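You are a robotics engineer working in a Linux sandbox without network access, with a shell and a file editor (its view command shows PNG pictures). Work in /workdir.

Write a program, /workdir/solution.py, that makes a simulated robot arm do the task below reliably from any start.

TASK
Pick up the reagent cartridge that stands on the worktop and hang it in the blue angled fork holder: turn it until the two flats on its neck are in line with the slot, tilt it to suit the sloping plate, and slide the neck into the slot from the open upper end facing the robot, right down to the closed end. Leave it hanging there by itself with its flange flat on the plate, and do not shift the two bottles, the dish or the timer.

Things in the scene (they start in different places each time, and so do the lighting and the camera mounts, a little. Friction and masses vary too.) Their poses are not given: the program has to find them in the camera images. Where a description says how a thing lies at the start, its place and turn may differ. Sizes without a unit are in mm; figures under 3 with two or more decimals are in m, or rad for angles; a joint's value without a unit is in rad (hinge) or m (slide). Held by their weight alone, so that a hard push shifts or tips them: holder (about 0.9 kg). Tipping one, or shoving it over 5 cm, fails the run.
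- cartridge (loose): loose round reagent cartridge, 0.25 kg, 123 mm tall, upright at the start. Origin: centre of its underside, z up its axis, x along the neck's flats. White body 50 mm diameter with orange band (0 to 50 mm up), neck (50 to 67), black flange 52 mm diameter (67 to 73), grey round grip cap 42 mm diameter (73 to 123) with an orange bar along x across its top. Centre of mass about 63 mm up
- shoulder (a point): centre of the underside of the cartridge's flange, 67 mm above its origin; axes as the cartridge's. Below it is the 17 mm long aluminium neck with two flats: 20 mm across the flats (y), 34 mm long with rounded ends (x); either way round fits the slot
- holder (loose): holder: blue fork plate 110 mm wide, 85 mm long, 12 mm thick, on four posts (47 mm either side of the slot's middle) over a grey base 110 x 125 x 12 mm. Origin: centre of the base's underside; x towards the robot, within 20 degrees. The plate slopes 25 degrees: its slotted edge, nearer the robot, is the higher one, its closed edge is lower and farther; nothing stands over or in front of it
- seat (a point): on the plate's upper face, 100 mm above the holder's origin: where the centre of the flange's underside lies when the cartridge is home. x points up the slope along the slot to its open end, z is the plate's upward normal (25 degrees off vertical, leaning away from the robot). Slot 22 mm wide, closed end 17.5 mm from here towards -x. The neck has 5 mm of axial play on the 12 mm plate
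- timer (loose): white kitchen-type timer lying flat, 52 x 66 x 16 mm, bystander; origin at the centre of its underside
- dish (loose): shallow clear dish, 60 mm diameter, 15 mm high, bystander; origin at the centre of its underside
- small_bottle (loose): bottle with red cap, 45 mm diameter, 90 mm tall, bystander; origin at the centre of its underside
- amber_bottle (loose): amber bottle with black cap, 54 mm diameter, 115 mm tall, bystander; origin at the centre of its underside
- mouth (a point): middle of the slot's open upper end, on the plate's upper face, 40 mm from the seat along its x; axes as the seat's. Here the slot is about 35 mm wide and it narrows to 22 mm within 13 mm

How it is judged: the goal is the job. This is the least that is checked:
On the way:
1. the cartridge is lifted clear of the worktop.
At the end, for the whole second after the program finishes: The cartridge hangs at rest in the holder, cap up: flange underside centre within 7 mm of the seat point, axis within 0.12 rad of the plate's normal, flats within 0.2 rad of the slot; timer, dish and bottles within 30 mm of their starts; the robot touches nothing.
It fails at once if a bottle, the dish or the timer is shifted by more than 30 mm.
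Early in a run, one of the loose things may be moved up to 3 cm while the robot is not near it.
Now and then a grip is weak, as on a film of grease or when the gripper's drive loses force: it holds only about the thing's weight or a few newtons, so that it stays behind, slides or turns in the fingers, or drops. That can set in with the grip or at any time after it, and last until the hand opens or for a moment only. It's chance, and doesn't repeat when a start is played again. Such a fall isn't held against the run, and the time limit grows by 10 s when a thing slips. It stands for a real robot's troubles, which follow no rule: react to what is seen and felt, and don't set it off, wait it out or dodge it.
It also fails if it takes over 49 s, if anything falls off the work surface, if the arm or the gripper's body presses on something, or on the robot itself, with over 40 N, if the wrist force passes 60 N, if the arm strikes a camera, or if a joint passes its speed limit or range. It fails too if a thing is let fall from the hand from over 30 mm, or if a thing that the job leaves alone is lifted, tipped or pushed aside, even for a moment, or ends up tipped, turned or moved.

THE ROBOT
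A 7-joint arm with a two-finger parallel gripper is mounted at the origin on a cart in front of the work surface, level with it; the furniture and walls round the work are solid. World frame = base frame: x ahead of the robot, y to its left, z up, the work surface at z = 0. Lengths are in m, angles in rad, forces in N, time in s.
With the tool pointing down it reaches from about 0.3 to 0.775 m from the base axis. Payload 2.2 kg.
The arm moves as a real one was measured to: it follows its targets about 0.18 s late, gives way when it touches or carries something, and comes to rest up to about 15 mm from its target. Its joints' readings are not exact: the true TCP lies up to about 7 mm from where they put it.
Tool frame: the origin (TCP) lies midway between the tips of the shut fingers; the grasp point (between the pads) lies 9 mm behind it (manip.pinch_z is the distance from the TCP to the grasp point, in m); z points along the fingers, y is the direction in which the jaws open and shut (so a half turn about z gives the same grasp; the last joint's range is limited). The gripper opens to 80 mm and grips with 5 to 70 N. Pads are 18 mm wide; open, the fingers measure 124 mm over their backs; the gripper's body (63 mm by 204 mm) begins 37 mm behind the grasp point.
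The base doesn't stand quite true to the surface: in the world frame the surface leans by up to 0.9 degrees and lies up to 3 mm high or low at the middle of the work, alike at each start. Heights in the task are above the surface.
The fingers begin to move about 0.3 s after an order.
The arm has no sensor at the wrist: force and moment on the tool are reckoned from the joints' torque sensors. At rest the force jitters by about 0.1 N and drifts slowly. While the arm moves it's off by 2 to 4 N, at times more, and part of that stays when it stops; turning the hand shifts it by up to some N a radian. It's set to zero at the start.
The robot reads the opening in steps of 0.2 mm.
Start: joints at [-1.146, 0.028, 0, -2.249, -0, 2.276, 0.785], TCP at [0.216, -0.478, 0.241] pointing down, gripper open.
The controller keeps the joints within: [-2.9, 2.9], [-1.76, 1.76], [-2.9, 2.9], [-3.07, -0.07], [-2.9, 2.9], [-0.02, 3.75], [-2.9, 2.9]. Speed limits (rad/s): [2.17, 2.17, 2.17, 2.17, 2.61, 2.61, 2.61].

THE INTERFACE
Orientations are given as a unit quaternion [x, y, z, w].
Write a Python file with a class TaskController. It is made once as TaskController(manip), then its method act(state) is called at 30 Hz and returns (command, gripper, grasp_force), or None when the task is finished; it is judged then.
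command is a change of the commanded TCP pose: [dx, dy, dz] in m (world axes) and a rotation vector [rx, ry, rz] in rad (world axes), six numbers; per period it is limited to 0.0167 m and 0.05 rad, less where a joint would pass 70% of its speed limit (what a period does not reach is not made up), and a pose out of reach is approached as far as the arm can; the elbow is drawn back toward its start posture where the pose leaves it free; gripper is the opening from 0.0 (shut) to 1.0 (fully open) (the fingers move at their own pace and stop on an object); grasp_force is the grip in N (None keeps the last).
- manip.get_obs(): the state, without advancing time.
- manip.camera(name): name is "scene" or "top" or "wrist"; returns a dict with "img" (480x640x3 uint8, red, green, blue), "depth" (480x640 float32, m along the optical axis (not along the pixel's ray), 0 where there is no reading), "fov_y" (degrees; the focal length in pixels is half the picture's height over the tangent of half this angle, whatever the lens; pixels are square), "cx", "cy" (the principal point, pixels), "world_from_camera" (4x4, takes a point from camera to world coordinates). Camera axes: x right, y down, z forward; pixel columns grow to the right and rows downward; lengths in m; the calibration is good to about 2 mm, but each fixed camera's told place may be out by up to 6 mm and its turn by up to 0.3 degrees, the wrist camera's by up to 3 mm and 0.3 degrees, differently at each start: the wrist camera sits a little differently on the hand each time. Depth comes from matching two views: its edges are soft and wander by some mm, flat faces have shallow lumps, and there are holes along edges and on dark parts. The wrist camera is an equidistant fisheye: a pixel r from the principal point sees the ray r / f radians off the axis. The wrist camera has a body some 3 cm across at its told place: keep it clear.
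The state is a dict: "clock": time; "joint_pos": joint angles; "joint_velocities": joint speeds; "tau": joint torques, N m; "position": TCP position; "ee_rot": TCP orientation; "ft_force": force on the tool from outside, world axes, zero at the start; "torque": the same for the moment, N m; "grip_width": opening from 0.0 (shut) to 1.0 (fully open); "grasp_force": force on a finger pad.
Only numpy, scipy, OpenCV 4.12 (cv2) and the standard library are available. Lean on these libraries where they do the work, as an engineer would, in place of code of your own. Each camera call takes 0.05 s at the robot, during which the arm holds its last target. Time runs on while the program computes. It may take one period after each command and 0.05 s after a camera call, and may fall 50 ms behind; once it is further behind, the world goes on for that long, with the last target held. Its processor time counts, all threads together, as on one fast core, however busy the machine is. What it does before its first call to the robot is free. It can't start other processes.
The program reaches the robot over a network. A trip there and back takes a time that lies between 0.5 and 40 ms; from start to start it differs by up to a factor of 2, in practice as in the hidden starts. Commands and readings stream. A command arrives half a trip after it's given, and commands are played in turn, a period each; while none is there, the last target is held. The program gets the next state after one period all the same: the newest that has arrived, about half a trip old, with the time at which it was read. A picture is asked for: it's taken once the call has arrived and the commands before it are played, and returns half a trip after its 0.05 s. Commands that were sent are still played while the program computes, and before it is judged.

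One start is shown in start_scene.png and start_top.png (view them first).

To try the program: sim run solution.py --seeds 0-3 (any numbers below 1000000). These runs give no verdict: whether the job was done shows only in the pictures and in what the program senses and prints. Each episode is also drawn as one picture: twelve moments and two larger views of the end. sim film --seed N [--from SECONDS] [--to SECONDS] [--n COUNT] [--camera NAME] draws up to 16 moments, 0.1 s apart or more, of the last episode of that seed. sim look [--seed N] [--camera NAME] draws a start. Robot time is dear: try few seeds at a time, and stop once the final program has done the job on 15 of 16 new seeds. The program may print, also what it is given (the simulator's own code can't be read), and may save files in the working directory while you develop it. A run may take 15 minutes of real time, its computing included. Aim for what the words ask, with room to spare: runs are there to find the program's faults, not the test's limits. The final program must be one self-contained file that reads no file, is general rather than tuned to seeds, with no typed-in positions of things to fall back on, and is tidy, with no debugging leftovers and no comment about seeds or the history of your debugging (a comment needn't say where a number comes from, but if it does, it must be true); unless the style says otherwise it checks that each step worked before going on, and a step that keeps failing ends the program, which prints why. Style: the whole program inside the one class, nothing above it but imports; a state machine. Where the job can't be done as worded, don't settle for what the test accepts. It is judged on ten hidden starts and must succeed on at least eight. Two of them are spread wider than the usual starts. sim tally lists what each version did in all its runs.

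View /workdir/start_scene.png

View /workdir/start_top.png

```bash
cd /workdir; ls -la; sim --help; sim run --help; sim look --help; sim film --help; nproc; python3 -V
```

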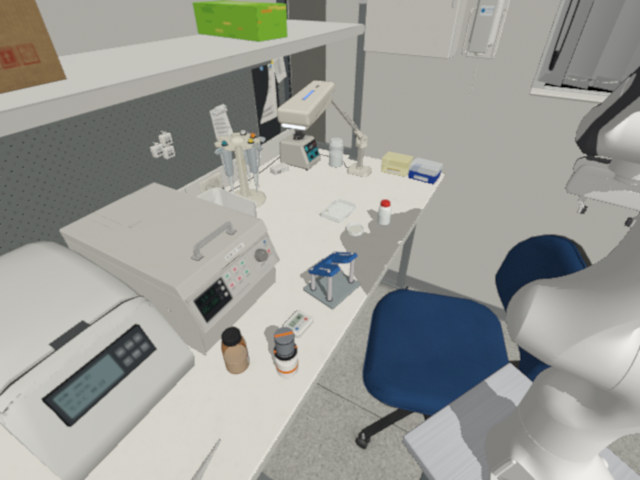

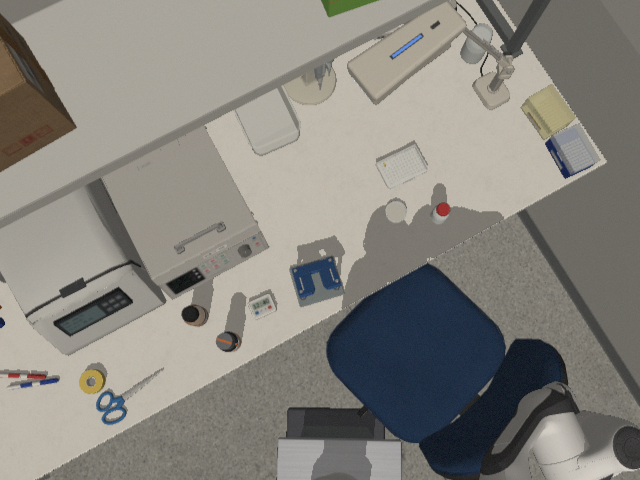

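```text
total 784
drwxr-xr-x  3 agent agent   4096 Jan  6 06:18 .
drwxr-xr-x 23 root  root    4096 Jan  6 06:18 ..
drwxr-xr-x  2 agent agent   4096 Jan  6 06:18 pics
-rw-r--r--  1 agent agent 330636 Jan  1  1970 start_scene.png
-rw-r--r--  1 agent agent 456750 Jan  1  1970 start_top.png
usage: sim [-h] {run,look,film,tally} ...

positional arguments:
  {run,look,film,tally}

options:
  -h, --help            show this help message and exit
usage: sim run [-h] [--seeds SEEDS] [--film] program

positional arguments:
  program

options:
  -h, --help     show this help message and exit
  --seeds SEEDS
  --film
usage: sim look [-h] [--seed SEED] [--camera CAMERA]

options:
  -h, --help       show this help message and exit
  --seed SEED
  --camera CAMERA
usage: sim film [-h] [--seed SEED] [--from START] [--to STOP] [--n N]
                [--camera CAMERA]

options:
  -h, --help       show this help message and exit
  --seed SEED
  --from START
  --to STOP
  --n N
  --camera CAMERA
4
Python 3.13.15
```

```bash
cd /workdir; mkdir -p data; cat > cap.py <<'E'
import numpy as np, pickle, time, os
class TaskController:
    def __init__(s, manip):
        s.m=manip
    def act(s, st):
        d={n:s.m.camera(n) for n in ("scene","top","wrist")}
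        d['st']=st
        print(st, s.m.pinch_z, [a for a in dir(s.m) if not a.startswith('_')])
        for n in ("scene","top","wrist"): print(n,{k:v for k,v in d[n].items() if k not in('img','depth')})
        pickle.dump(d,open('data/c%d.pkl'%int(time.time()*1000),'wb'))
        return None
E
sim run cap.py --seeds 0-7 > o.txt; head -70 o.txt; ls data pics; python3 -c "import cv2,scipy,matplotlib"
```

```text
seed 0: ran (1.52 s)
  peaks (forces smoothed over 0.04 s; joint_speed as a share of its limit): {'wrist_N': 0.09, 'joint_speed': 0.0}
  printed:
    {'clock': 0.0, 'joint_pos': array([-1.14609453e+00,  2.64773431e-02,  1.34987353e-04, -2.24801673e+00,
           -4.25110620e-08,  2.27614811e+00,  7.85409403e-01]), 'joint_velocities': array([-1.92433822e-03, -6.30451925e-04, -1.55005136e-03,  5.68351609e-05,
            8.18071301e-04,  2.48624244e-03,  2.72604709e-04]), 'tau': array([ -0.20614942, -28.83299531,  -0.14505868,  20.70953967,
             0.47789   ,   2.21511423,   0.22106082]), 'position': array([ 0.21654021, -0.47866123,  0.24208957]), 'ee_rot': array([ 8.40285607e-01, -5.42143353e-01,  6.95899229e-04,  4.46867409e-04]), 'ft_force': array([0., 0., 0.]), 'torque': array([-0.00156379, -0.00101152, -0.00235219]), 'grasp_force': 0.0, 'grip_width': 1.0002484472049689} 0.0088 ['MotionError', 'camera', 'get_obs', 'pinch_z']
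    scene {'fov_y': 69.06705710019197, 'cx': 320.3526814448388, 'cy': 242.60852099132683, 'world_from_camera': array([[-0.5596455 , -0.495862  ,  0.66401641, -0.02084664],
           [-0.82821728,  0.36288757, -0.42704655,  0.4392668 ],
           [-0.02920714, -0.78894454, -0.61376987,  0.6815799 ],
           [ 0.        ,  0.        ,  0.        ,  1.        ]])}
    top {'fov_y': 45.32976316365829, 'cx': 325.56902192475695, 'cy': 240.7692103766517, 'world_from_camera': array([[ 0.00257224, -0.97986996,  0.19962024,  0.35190638],
           [-0.99999425, -0.00207919,  0.00267955,  0.05779718],
           [-0.00221056, -0.19962599, -0.97986967,  1.54891892],
           [ 0.        ,  0.        ,  0.        ,  1.        ]])}
    wrist {'fov_y': 65.70646984690485, 'cx': 312.5316737230339, 'cy': 239.02023677722062, 'world_from_camera': array([[-0.91118167, -0.38690418, -0.141609  ,  0.26791225],
           [-0.41200275,  0.85675025,  0.31021404, -0.53686086],
           [ 0.00130043,  0.34100464, -0.94006071,  0.33446877],
           [ 0.        ,  0.        ,  0.        ,  1.        ]])}
seed 1: ran (1.51 s)
  peaks (forces smoothed over 0.04 s; joint_speed as a share of its limit): {'wrist_N': 0.09, 'joint_speed': 0.0}
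  printed:
    {'clock': 0.0, 'joint_pos': array([-1.14608859e+00,  2.64827809e-02,  1.26712543e-04, -2.24802264e+00,
            1.63363325e-06,  2.27616381e+00,  7.85397675e-01]), 'joint_velocities': array([-1.65179382e-03,  6.17132666e-05,  2.00581967e-03,  1.66919446e-03,
            1.05202525e-03,  1.07152423e-03,  8.06568865e-04]), 'tau': array([ -0.20316861, -28.81081527,  -0.13439592,  20.73594254,
             0.49764771,   2.22363293,   0.22071354]), 'position': array([ 0.21653947, -0.47866218,  0.24208553]), 'ee_rot': array([ 8.40287856e-01, -5.42139863e-01,  6.98010899e-04,  4.47606785e-04]), 'ft_force': array([0., 0., 0.]), 'torque': array([ 0.00232116, -0.00531071,  0.00157123]), 'grasp_force': 0.0, 'grip_width': 1.0002484472049689} 0.0088 ['MotionError', 'camera', 'get_obs', 'pinch_z']
    scene {'fov_y': 69.06705710019197, 'cx': 320.3526814448388, 'cy': 242.60852099132683, 'world_from_camera': array([[-0.52062739, -0.51671534,  0.67967079, -0.00468824],
           [-0.85370828,  0.32566133, -0.40635807,  0.45763934],
           [-0.01137105, -0.79180172, -0.61067237,  0.68440603],
           [ 0.        ,  0.        ,  0.        ,  1.        ]])}
    top {'fov_y': 45.32976316365829, 'cx': 325.56902192475695, 'cy': 240.7692103766517, 'world_from_camera': array([[-1.90335718e-02, -9.83804284e-01,  1.78232585e-01,
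             3.51703452e-01],
           [-9.99816129e-01,  1.91442065e-02, -1.09923659e-03,
             4.71267642e-02],
           [-2.33068774e-03, -1.78220735e-01, -9.83987773e-01,
             1.54438637e+00],
           [ 0.00000000e+00,  0.00000000e+00,  0.00000000e+00,
             1.00000000e+00]])}
    wrist {'fov_y': 65.70646984690485, 'cx': 312.5316737230339, 'cy': 239.02023677722062, 'world_from_camera': array([[-0.91118167, -0.38690418, -0.141609  ,  0.26791192],
           [-0.41200275,  0.85675025,  0.31021404, -0.53686067],
           [ 0.00130043,  0.34100464, -0.94006071,  0.33446589],
           [ 0.        ,  0.        ,  0.        ,  1.        ]])}
seed 2: ran (1.52 s)
  peaks (forces smoothed over 0.04 s; joint_speed as a share of its limit): {'wrist_N': 0.09, 'joint_speed': 0.0}
  printed:
    {'clock': 0.0, 'joint_pos': array([-1.14608061e+00,  2.64829840e-02,  1.30528738e-04, -2.24801728e+00,
           -4.82188580e-06,  2.27616857e+00,  7.85401629e-01]), 'joint_velocities': array([ 0.00110128,  0.00080534,  0.00111044, -0.00130192,  0.00082195,
            0.00012053,  0.00023044]), 'tau': array([ -0.20654955, -28.83117403,  -0.16754575,  20.70929774,
             0.48396646,   2.21661956,   0.19706959]), 'position': array([ 0.2165458 , -0.47866281,  0.24208817]), 'ee_rot': array([ 8.40291113e-01, -5.42134807e-01,  7.00872247e-04,  4.52311599e-04]), 'ft_force': array([0., 0., 0.]), 'torque': array([ 0.00058458,  0.00304978, -0.00166102]), 'grasp_force': 0.0, 'grip_width': 1.0002484472049689} 0.0088 ['MotionError', 'camera', 'get_obs', 'pinch_z']
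    scene {'fov_y': 69.06705710019197, 'cx': 320.3526814448388, 'cy': 242.60852099132683, 'world_from_camera': array([[-0.53156433, -0.5193843 ,  0.66908842, -0.02555126],
           [-0.84699653,  0.33155617, -0.41553264,  0.43892842],
           [-0.00601927, -0.7875979 , -0.61616014,  0.69014899],
           [ 0.        ,  0.        ,  0.        ,  1.        ]])}
    top {'fov_y': 45.32976316365829, 'cx': 325.56902192475695, 'cy': 240.7692103766517, 'world_from_camera': array([[-0.02889784, -0.98025126,  0.1956333 ,  0.33784216],
           [-0.99949903,  0.03086383,  0.00700776,  0.03947319],
           [-0.01290736, -0.19533278, -0.98065208,  1.57315761],
           [ 0.        ,  0.        ,  0.        ,  1.        ]])}
    wrist {'fov_y': 65.70646984690485, 'cx': 312.5316737230339, 'cy': 239.02023677722062, 'world_from_camera': array([[-0.91118161, -0.38690434, -0.14160903,  0.26791374],
           [-0.4120029 ,  0.85675024,  0.31021387, -0.5368635 ],
           [ 0.00130048,  0.3410045 , -0.94006076,  0.33446192],
           [ 0.        ,  0.        ,  0.        ,  1.        ]])}
seed 3: ran (1.53 s)
  peaks (forces smoothed over 0.04 s; joint_speed as a share of its limit): {'wrist_N': 0.09, 'joint_speed': 0.0}
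  printed:
    {'clock': 0.0, 'joint_pos': array([-1.14608636e+00,  2.64819163e-02,  1.24602381e-04, -2.24801796e+00,
            9.61951131e-06,  2.27616068e+00,  7.85403500e-01]), 'joint_velocities': array([ 1.28407379e-04,  1.17318113e-03, -3.74303021e-04, -8.67974890e-04,
           -8.10200479e-05, -1.47722151e-03, -1.26084289e-05]), 'tau': array([ -0.18403102, -28.82170239,  -0.1559658 ,  20.68904175,
             0.48338982,   2.22949342,   0.22534261]), 'position': array([ 0.21654086, -0.47866296,  0.24208774]), 'ee_rot': array([ 8.40284907e-01, -5.42144432e-01,  7.00661719e-04,  4.45726906e-04]), 'ft_force': array([0., 0., 0.]), 'torque': array([-0.00154483, -0.0021476 , -0.00328405]), 'grasp_force': 0.0, 'grip_width': 1.0002484472049689} 0.0088 ['MotionError', 'camera', 'get_obs', 'pinch_z']
    scene {'fov_y': 69.06705710019197, 'cx': 320.3526814448388, 'cy': 242.60852099132683, 'world_from_camera': array([[-0.5076745 , -0.53393814,  0.6761484 , -0.01601821],
           [-0.86144515,  0.30240691, -0.40799794,  0.45058525],
data:
c1799216339342.pkl
c1799216339475.pkl
c1799216339536.pkl
c1799216339703.pkl
c1799216352520.pkl
c1799216352625.pkl
c1799216352783.pkl
c1799216352809.pkl

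pics:
Traceback (most recent call last):
  File "<string>", line 1, in <module>
    import cv2,scipy,matplotlib
ModuleNotFoundError: No module named 'matplotlib'
```

```bash
cd /workdir; cat > v.py <<'E'
import numpy as np,cv2,pickle,glob
fs=sorted(glob.glob('data/c*.pkl'))
ims=[];ss=[]
for f in fs:
    d=pickle.load(open(f,'rb'))
    ims.append(d['top']['img'][150:450,120:520,::-1]); ss.append(d['scene']['img'][150:450,120:520,::-1])
cv2.imwrite('a.png',np.vstack([np.hstack(ims[:4]),np.hstack(ims[4:]),np.hstack(ss[:4]),np.hstack(ss[4:])]))
def cloud(c):
    f=240/np.tan(np.radians(c['fov_y'])/2);v,u=np.mgrid[:480,:640]
    p=np.dstack([(u-c['cx'])/f,(v-c['cy'])/f,np.ones(u.shape)])*c['depth'][...,None]
    T=c['world_from_camera'];return p@T[:3,:3].T+T[:3,3]
d=pickle.load(open(fs[0],'rb'));o=[]
for n in('top','scene'):
    P=cloud(d[n]);z=cv2.applyColorMap(np.clip((P[...,2]+.02)/.17*255,0,255).astype('u1'),cv2.COLORMAP_TURBO);z[d[n]['depth']==0]=0
    o.append(cv2.resize(np.hstack([d[n]['img'][180:400,160:480,::-1],z[180:400,160:480]]),None,fx=2.5,fy=2.5,interpolation=0))
cv2.imwrite('b.png',np.vstack(o))
cv2.imwrite('w.png',d['wrist']['img'][...,::-1])
E
python3 v.py
```

View /workdir/a.png

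View /workdir/b.png

View /workdir/w.png

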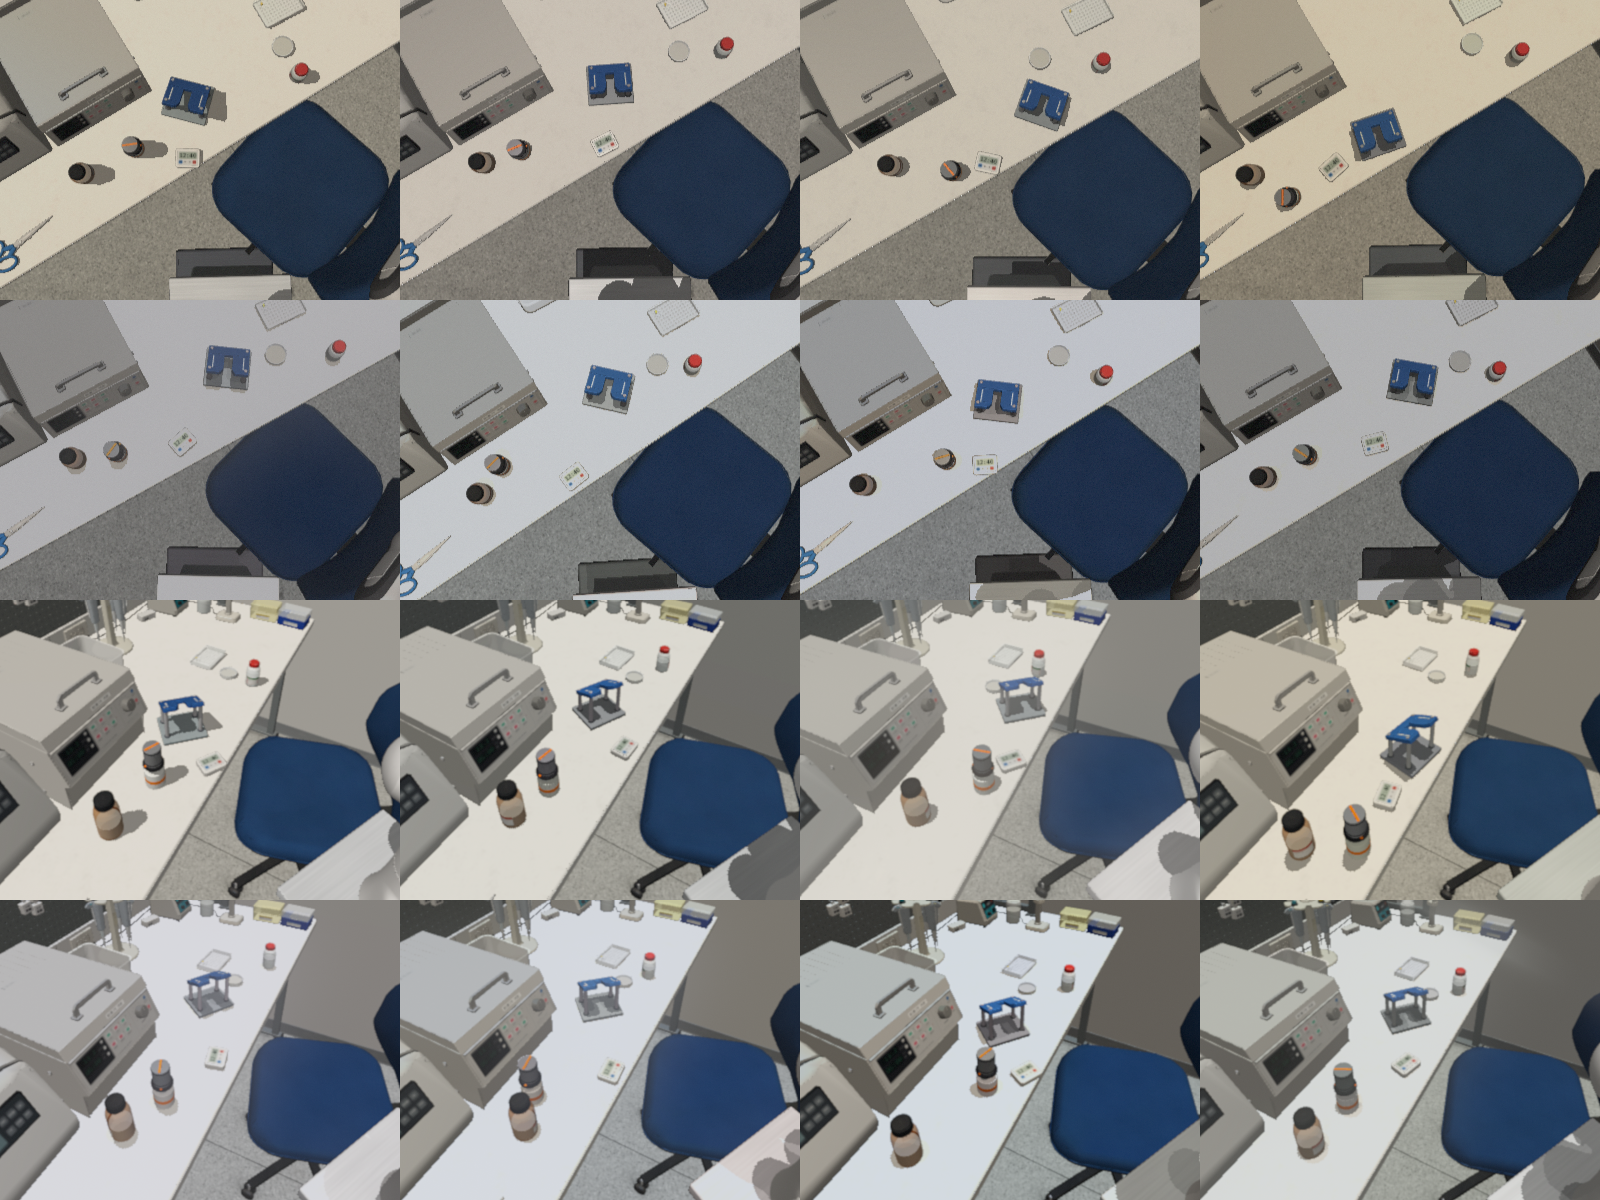

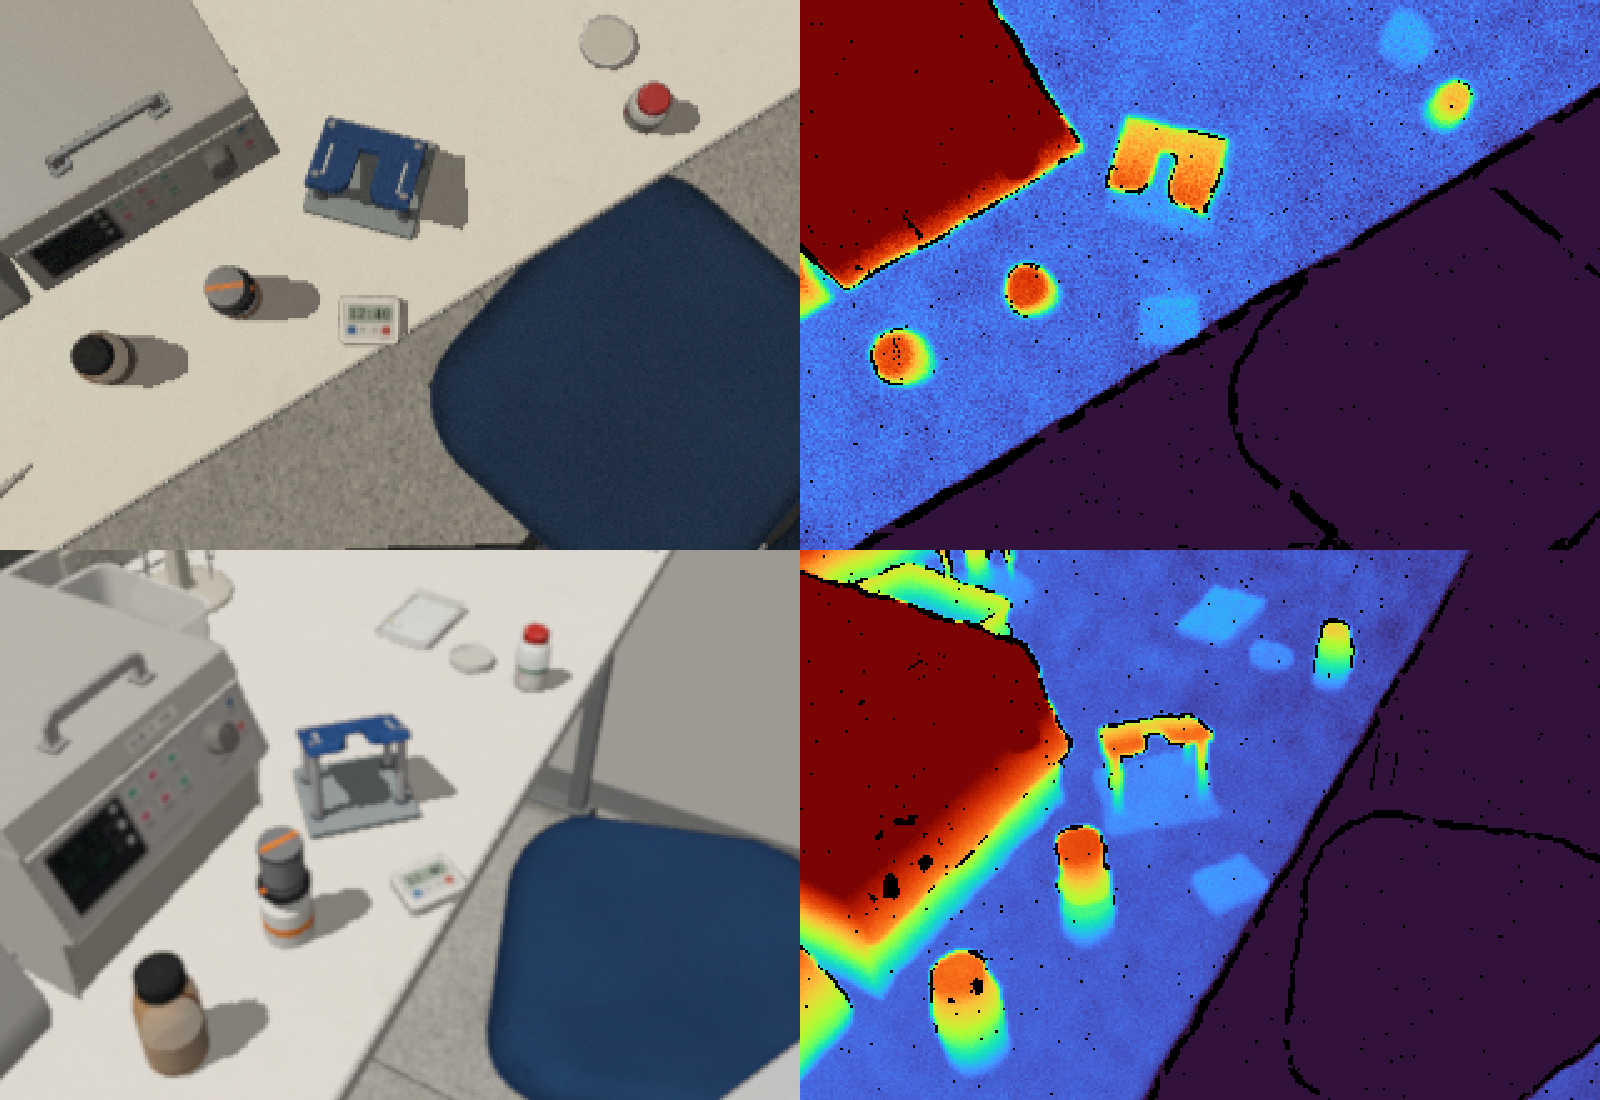

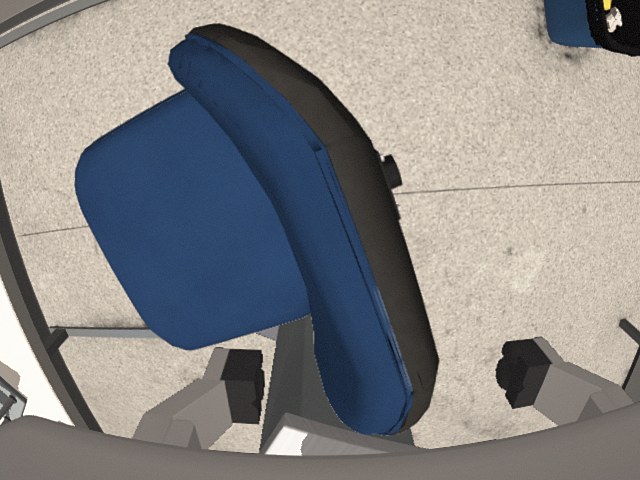

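```bash
cd /workdir; cat > v2.py <<'E'
import numpy as np,cv2,pickle,glob
from scipy.spatial.transform import Rotation as R
np.set_printoptions(precision=4,suppress=True)
fs=sorted(glob.glob('data/c*.pkl'))
def cloud(c):
    f=240/np.tan(np.radians(c['fov_y'])/2);v,u=np.mgrid[:480,:640]
    p=np.dstack([(u-c['cx'])/f,(v-c['cy'])/f,np.ones(u.shape)])*c['depth'][...,None]
    T=c['world_from_camera'];return p@T[:3,:3].T+T[:3,3]
d=pickle.load(open(fs[0],'rb'))
P=np.vstack([cloud(d[n])[d[n]['depth']>0] for n in('top','scene')])
H=np.full((300,400),-1.);i=((1.1-P[:,0])/.004).astype(int);j=((.8-P[:,1])/.004).astype(int);k=(i>=0)&(i<300)&(j>=0)&(j<400)
np.maximum.at(H,(i[k],j[k]),P[k,2])
im=cv2.resize(cv2.applyColorMap(np.clip((H+.1)/.7*255,0,255).astype('u1'),cv2.COLORMAP_TURBO),None,fx=4,fy=4,interpolation=0)
for x in np.arange(0,1.1,.1): cv2.line(im,(0,int((1.1-x)*1000)),(1600,int((1.1-x)*1000)),(255,255,255));cv2.putText(im,'%.1f'%x,(0,int((1.1-x)*1000)),0,.6,(255,255,255))
for y in np.arange(-.7,.8,.1): cv2.line(im,(int((.8-y)*1000),0),(int((.8-y)*1000),1200),(255,255,255));cv2.putText(im,'%.1f'%y,(int((.8-y)*1000),20),0,.6,(255,255,255))
cv2.imwrite('a.png',im)
for x in np.arange(.9,.2,-.03): print('%.2f'%x,' '.join('%4d'%(1000*H[int((1.1-x)/.004)-3:int((1.1-x)/.004)+4,int((.8-y)/.004)-3:int((.8-y)/.004)+4].max()) for y in np.arange(.6,-.5,-.04)))
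st=d['st'];T=np.eye(4);T[:3,:3]=R.from_quat(st['ee_rot']).as_matrix();T[:3,3]=st['position']
print(T,np.linalg.inv(T)@d['wrist']['world_from_camera'])
for f in fs:
    d=pickle.load(open(f,'rb'));c=d['top'];P=cloud(c);h=cv2.cvtColor(c['img'],cv2.COLOR_RGB2HSV)
    roi=np.zeros((480,640),bool);roi[180:400,150:480]=1
    b=roi&(h[...,0]>100)&(h[...,0]<125)&(h[...,1]>90)&(P[...,2]>.07)&(P[...,2]<.14)
    o=roi&(h[...,0]>5)&(h[...,0]<22)&(h[...,1]>100)&(P[...,2]>.11)&(P[...,2]<.14)&(h[...,2]>90)
    print(np.median(P[b],0),b.sum(),np.median(P[o],0),o.sum(),np.median(h[o],0),np.median(h[b],0))
E
python3 v2.py
```

View /workdir/a.png

```text
0.90  691  571  640  568  570  568  568  569  569  568  569  568  568  565  550   13   14   23   32   28   26   22    6   10    6   11    9    7
0.87  470  732  571  570  569  569  570  570  570  569  567  568  564   10   13   12   12   19   31   28   28   16    9   11   11   12    6    7
0.84  223  756  571  570  569  570  569  570  568  567  568  565   14   11   12   11   10   10   26   27    8   10    9   11    9    8    9    4
0.81  224  757  760  570  570  568  569  570  570  567  556   30   12   17   12   11    7   10   17   19   12   11    6   12    8    4    9    9
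0.78  226  493  760  569  571  569  569  570  566  187   11   99   13   12    9    8    8    9    8   23   19   12   12    8    8    8    5    5
0.75  271  729  760  570  570  568  568  565  229  207   10  105   18   14    8    8   10   11   11   20   21   19   14   11    6    8    3   -6
0.72  671  743  569  571  570  569  558  228  232  229   10   27   38   13    8   10   10   11   11    9   71   37   19    8   11    3 -724 -725
0.69  659  572  570  570  568  555  232  230  227  229  182   58   63   26   13   13   12   12   10   24   98   63    9    7    9 -1000 -693 -728
0.66  569  569  569  564  229  230  237  253  236  229  201   92  100   95   90   19    6    6    7   20   89    9    4   -5 -1000 -346 -369 -695
0.63  570  568  563  230  231  242  255  252  225  212  158  112  112  110  103   10    9    6    6    9    7    7   -9 -238 -1000 -1000 -1000 -628
0.60  568  241  216  226  228  253  249  231  209  178   16  119  119  122   87   10    6    9    7    7    2 -239 -239 -237 -246 -360 -445 -555
0.57  241  237  214  223  228  230  219  202  137   47   60   15   18  124   12   15    9    7    5   -2 -246 -238 -239 -233 -237 -266 -392 -490
0.54  232  221  215  220  228  216  170  113   39   96   13   10   10   10   12   10    7    6   -6 -250 -249 -243 -245 -236 -237 -247 -266 -306
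0.51  228  213  192  150  210  159   25    9  112  131   22    7   17   13   10   10    1 -257 -252 -240 -243 -243 -243 -243 -238 -241 -246 -1000
0.48  209  192  159  105    8   71   76   11  121  130    9    8   24   24    8   -3 -258 -247 -242 -244 -247 -240 -242 -242 -244 -240 -239 -249
0.45  187  161   97   12   33  123  123   10    9   72   10    8   21   24   -3 -260 -252 -245 -240 -244 -244 -241 -249 -247 -244 -240 -239 -242
0.42  143   81   12   12   18  123  123   10   10   11   10    6   12    5 -272 -261 -249 -245 -249 -240 -241 -249 -247 -245 -243 -239 -237  -25
0.39   77   11   10   13    8  111   78    9   10   13   10    0 -726 -727 -272 -246 -239 -243 -245 -245 -248 -246 -247 -247 -242 -233 -242    5
0.36   10   11   13   13    9   12   12   13    7   13    0 -727 -725 -726 -265 -239 -234 -237 -244 -248 -244 -249 -251 -250 -247 -239  -73  447
0.33   13   10   14   16   10   10    9    7   11   -2 -727 -719 -725 -725 -267 -239 -238 -235 -237 -241 -242 -248 -252 -249 -246  464  445  336
0.30   12   10   14   12   10    8    9    4 -717 -734 -733 -722 -723 -734 -674 -250 -235 -233 -239 -238 -242 -239 -247  498  516  502  401  358
0.27   12   13   14   11   11   12    0 -720 -727 -730 -732 -727 -725 -726 -721 -272 -242 -236 -236 -235 -244 -245  529  545  535  503  469  529
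0.24   17   24    8    8    7   -2 -728 -728 -732 -727 -728 -726 -726 -730 -723 -720 -263 -248 -234 -237 -236  565  586  553  515  510  541  540
0.21   18   15    8    7 -727 -726 -719 -729 -731 -725 -725 -725 -728 -730 -726 -253 -221 -216 -201 -235 -215  613  607  541  510  515  544  540
[[ 0.4122 -0.9111  0.0007  0.2165]
 [-0.9111 -0.4122 -0.0015 -0.4787]
 [ 0.0017  0.     -1.      0.2421]
 [ 0.      0.      0.      1.    ]] [[-0.0002 -0.9395 -0.3426  0.0744]
 [ 1.     -0.0006  0.0012 -0.0228]
 [-0.0013 -0.3426  0.9395 -0.0922]
 [ 0.      0.      0.      1.    ]]
[0.6258 0.0935 0.0982] 858 [0.496  0.2445 0.1236] 33 [ 12. 147. 189.] [108. 149.  98.]
[0.665  0.039  0.1003] 864 [0.4829 0.2785 0.1286] 30 [ 11. 161. 208.] [108. 153. 111.]
[ 0.6296 -0.043   0.0952] 846 [0.4454 0.2027 0.126 ] 38 [ 11.  166.  203.5] [108. 149. 109.]
[0.5176 0.1291 0.0976] 975 [0.3524 0.3501 0.1273] 44 [ 11. 158. 151.] [107. 144. 107.]
[ 0.7112 -0.0253  0.103 ] 706 [0.464  0.2736 0.1296] 25 [ 17. 131. 166.] [110. 104. 113.]
[0.6748 0.0211 0.0921] 847 [0.4866 0.3318 0.121 ] 31 [ 16. 157. 174.] [107. 152. 137.]
[0.6293 0.0636 0.0926] 789 [0.4707 0.2123 0.1181] 31 [ 17. 145. 175.] [108. 151. 128.]
[0.6668 0.0071 0.0983] 881 [0.4691 0.286  0.1267] 30 [ 16.  153.  162.5] [108. 153. 109.]
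```

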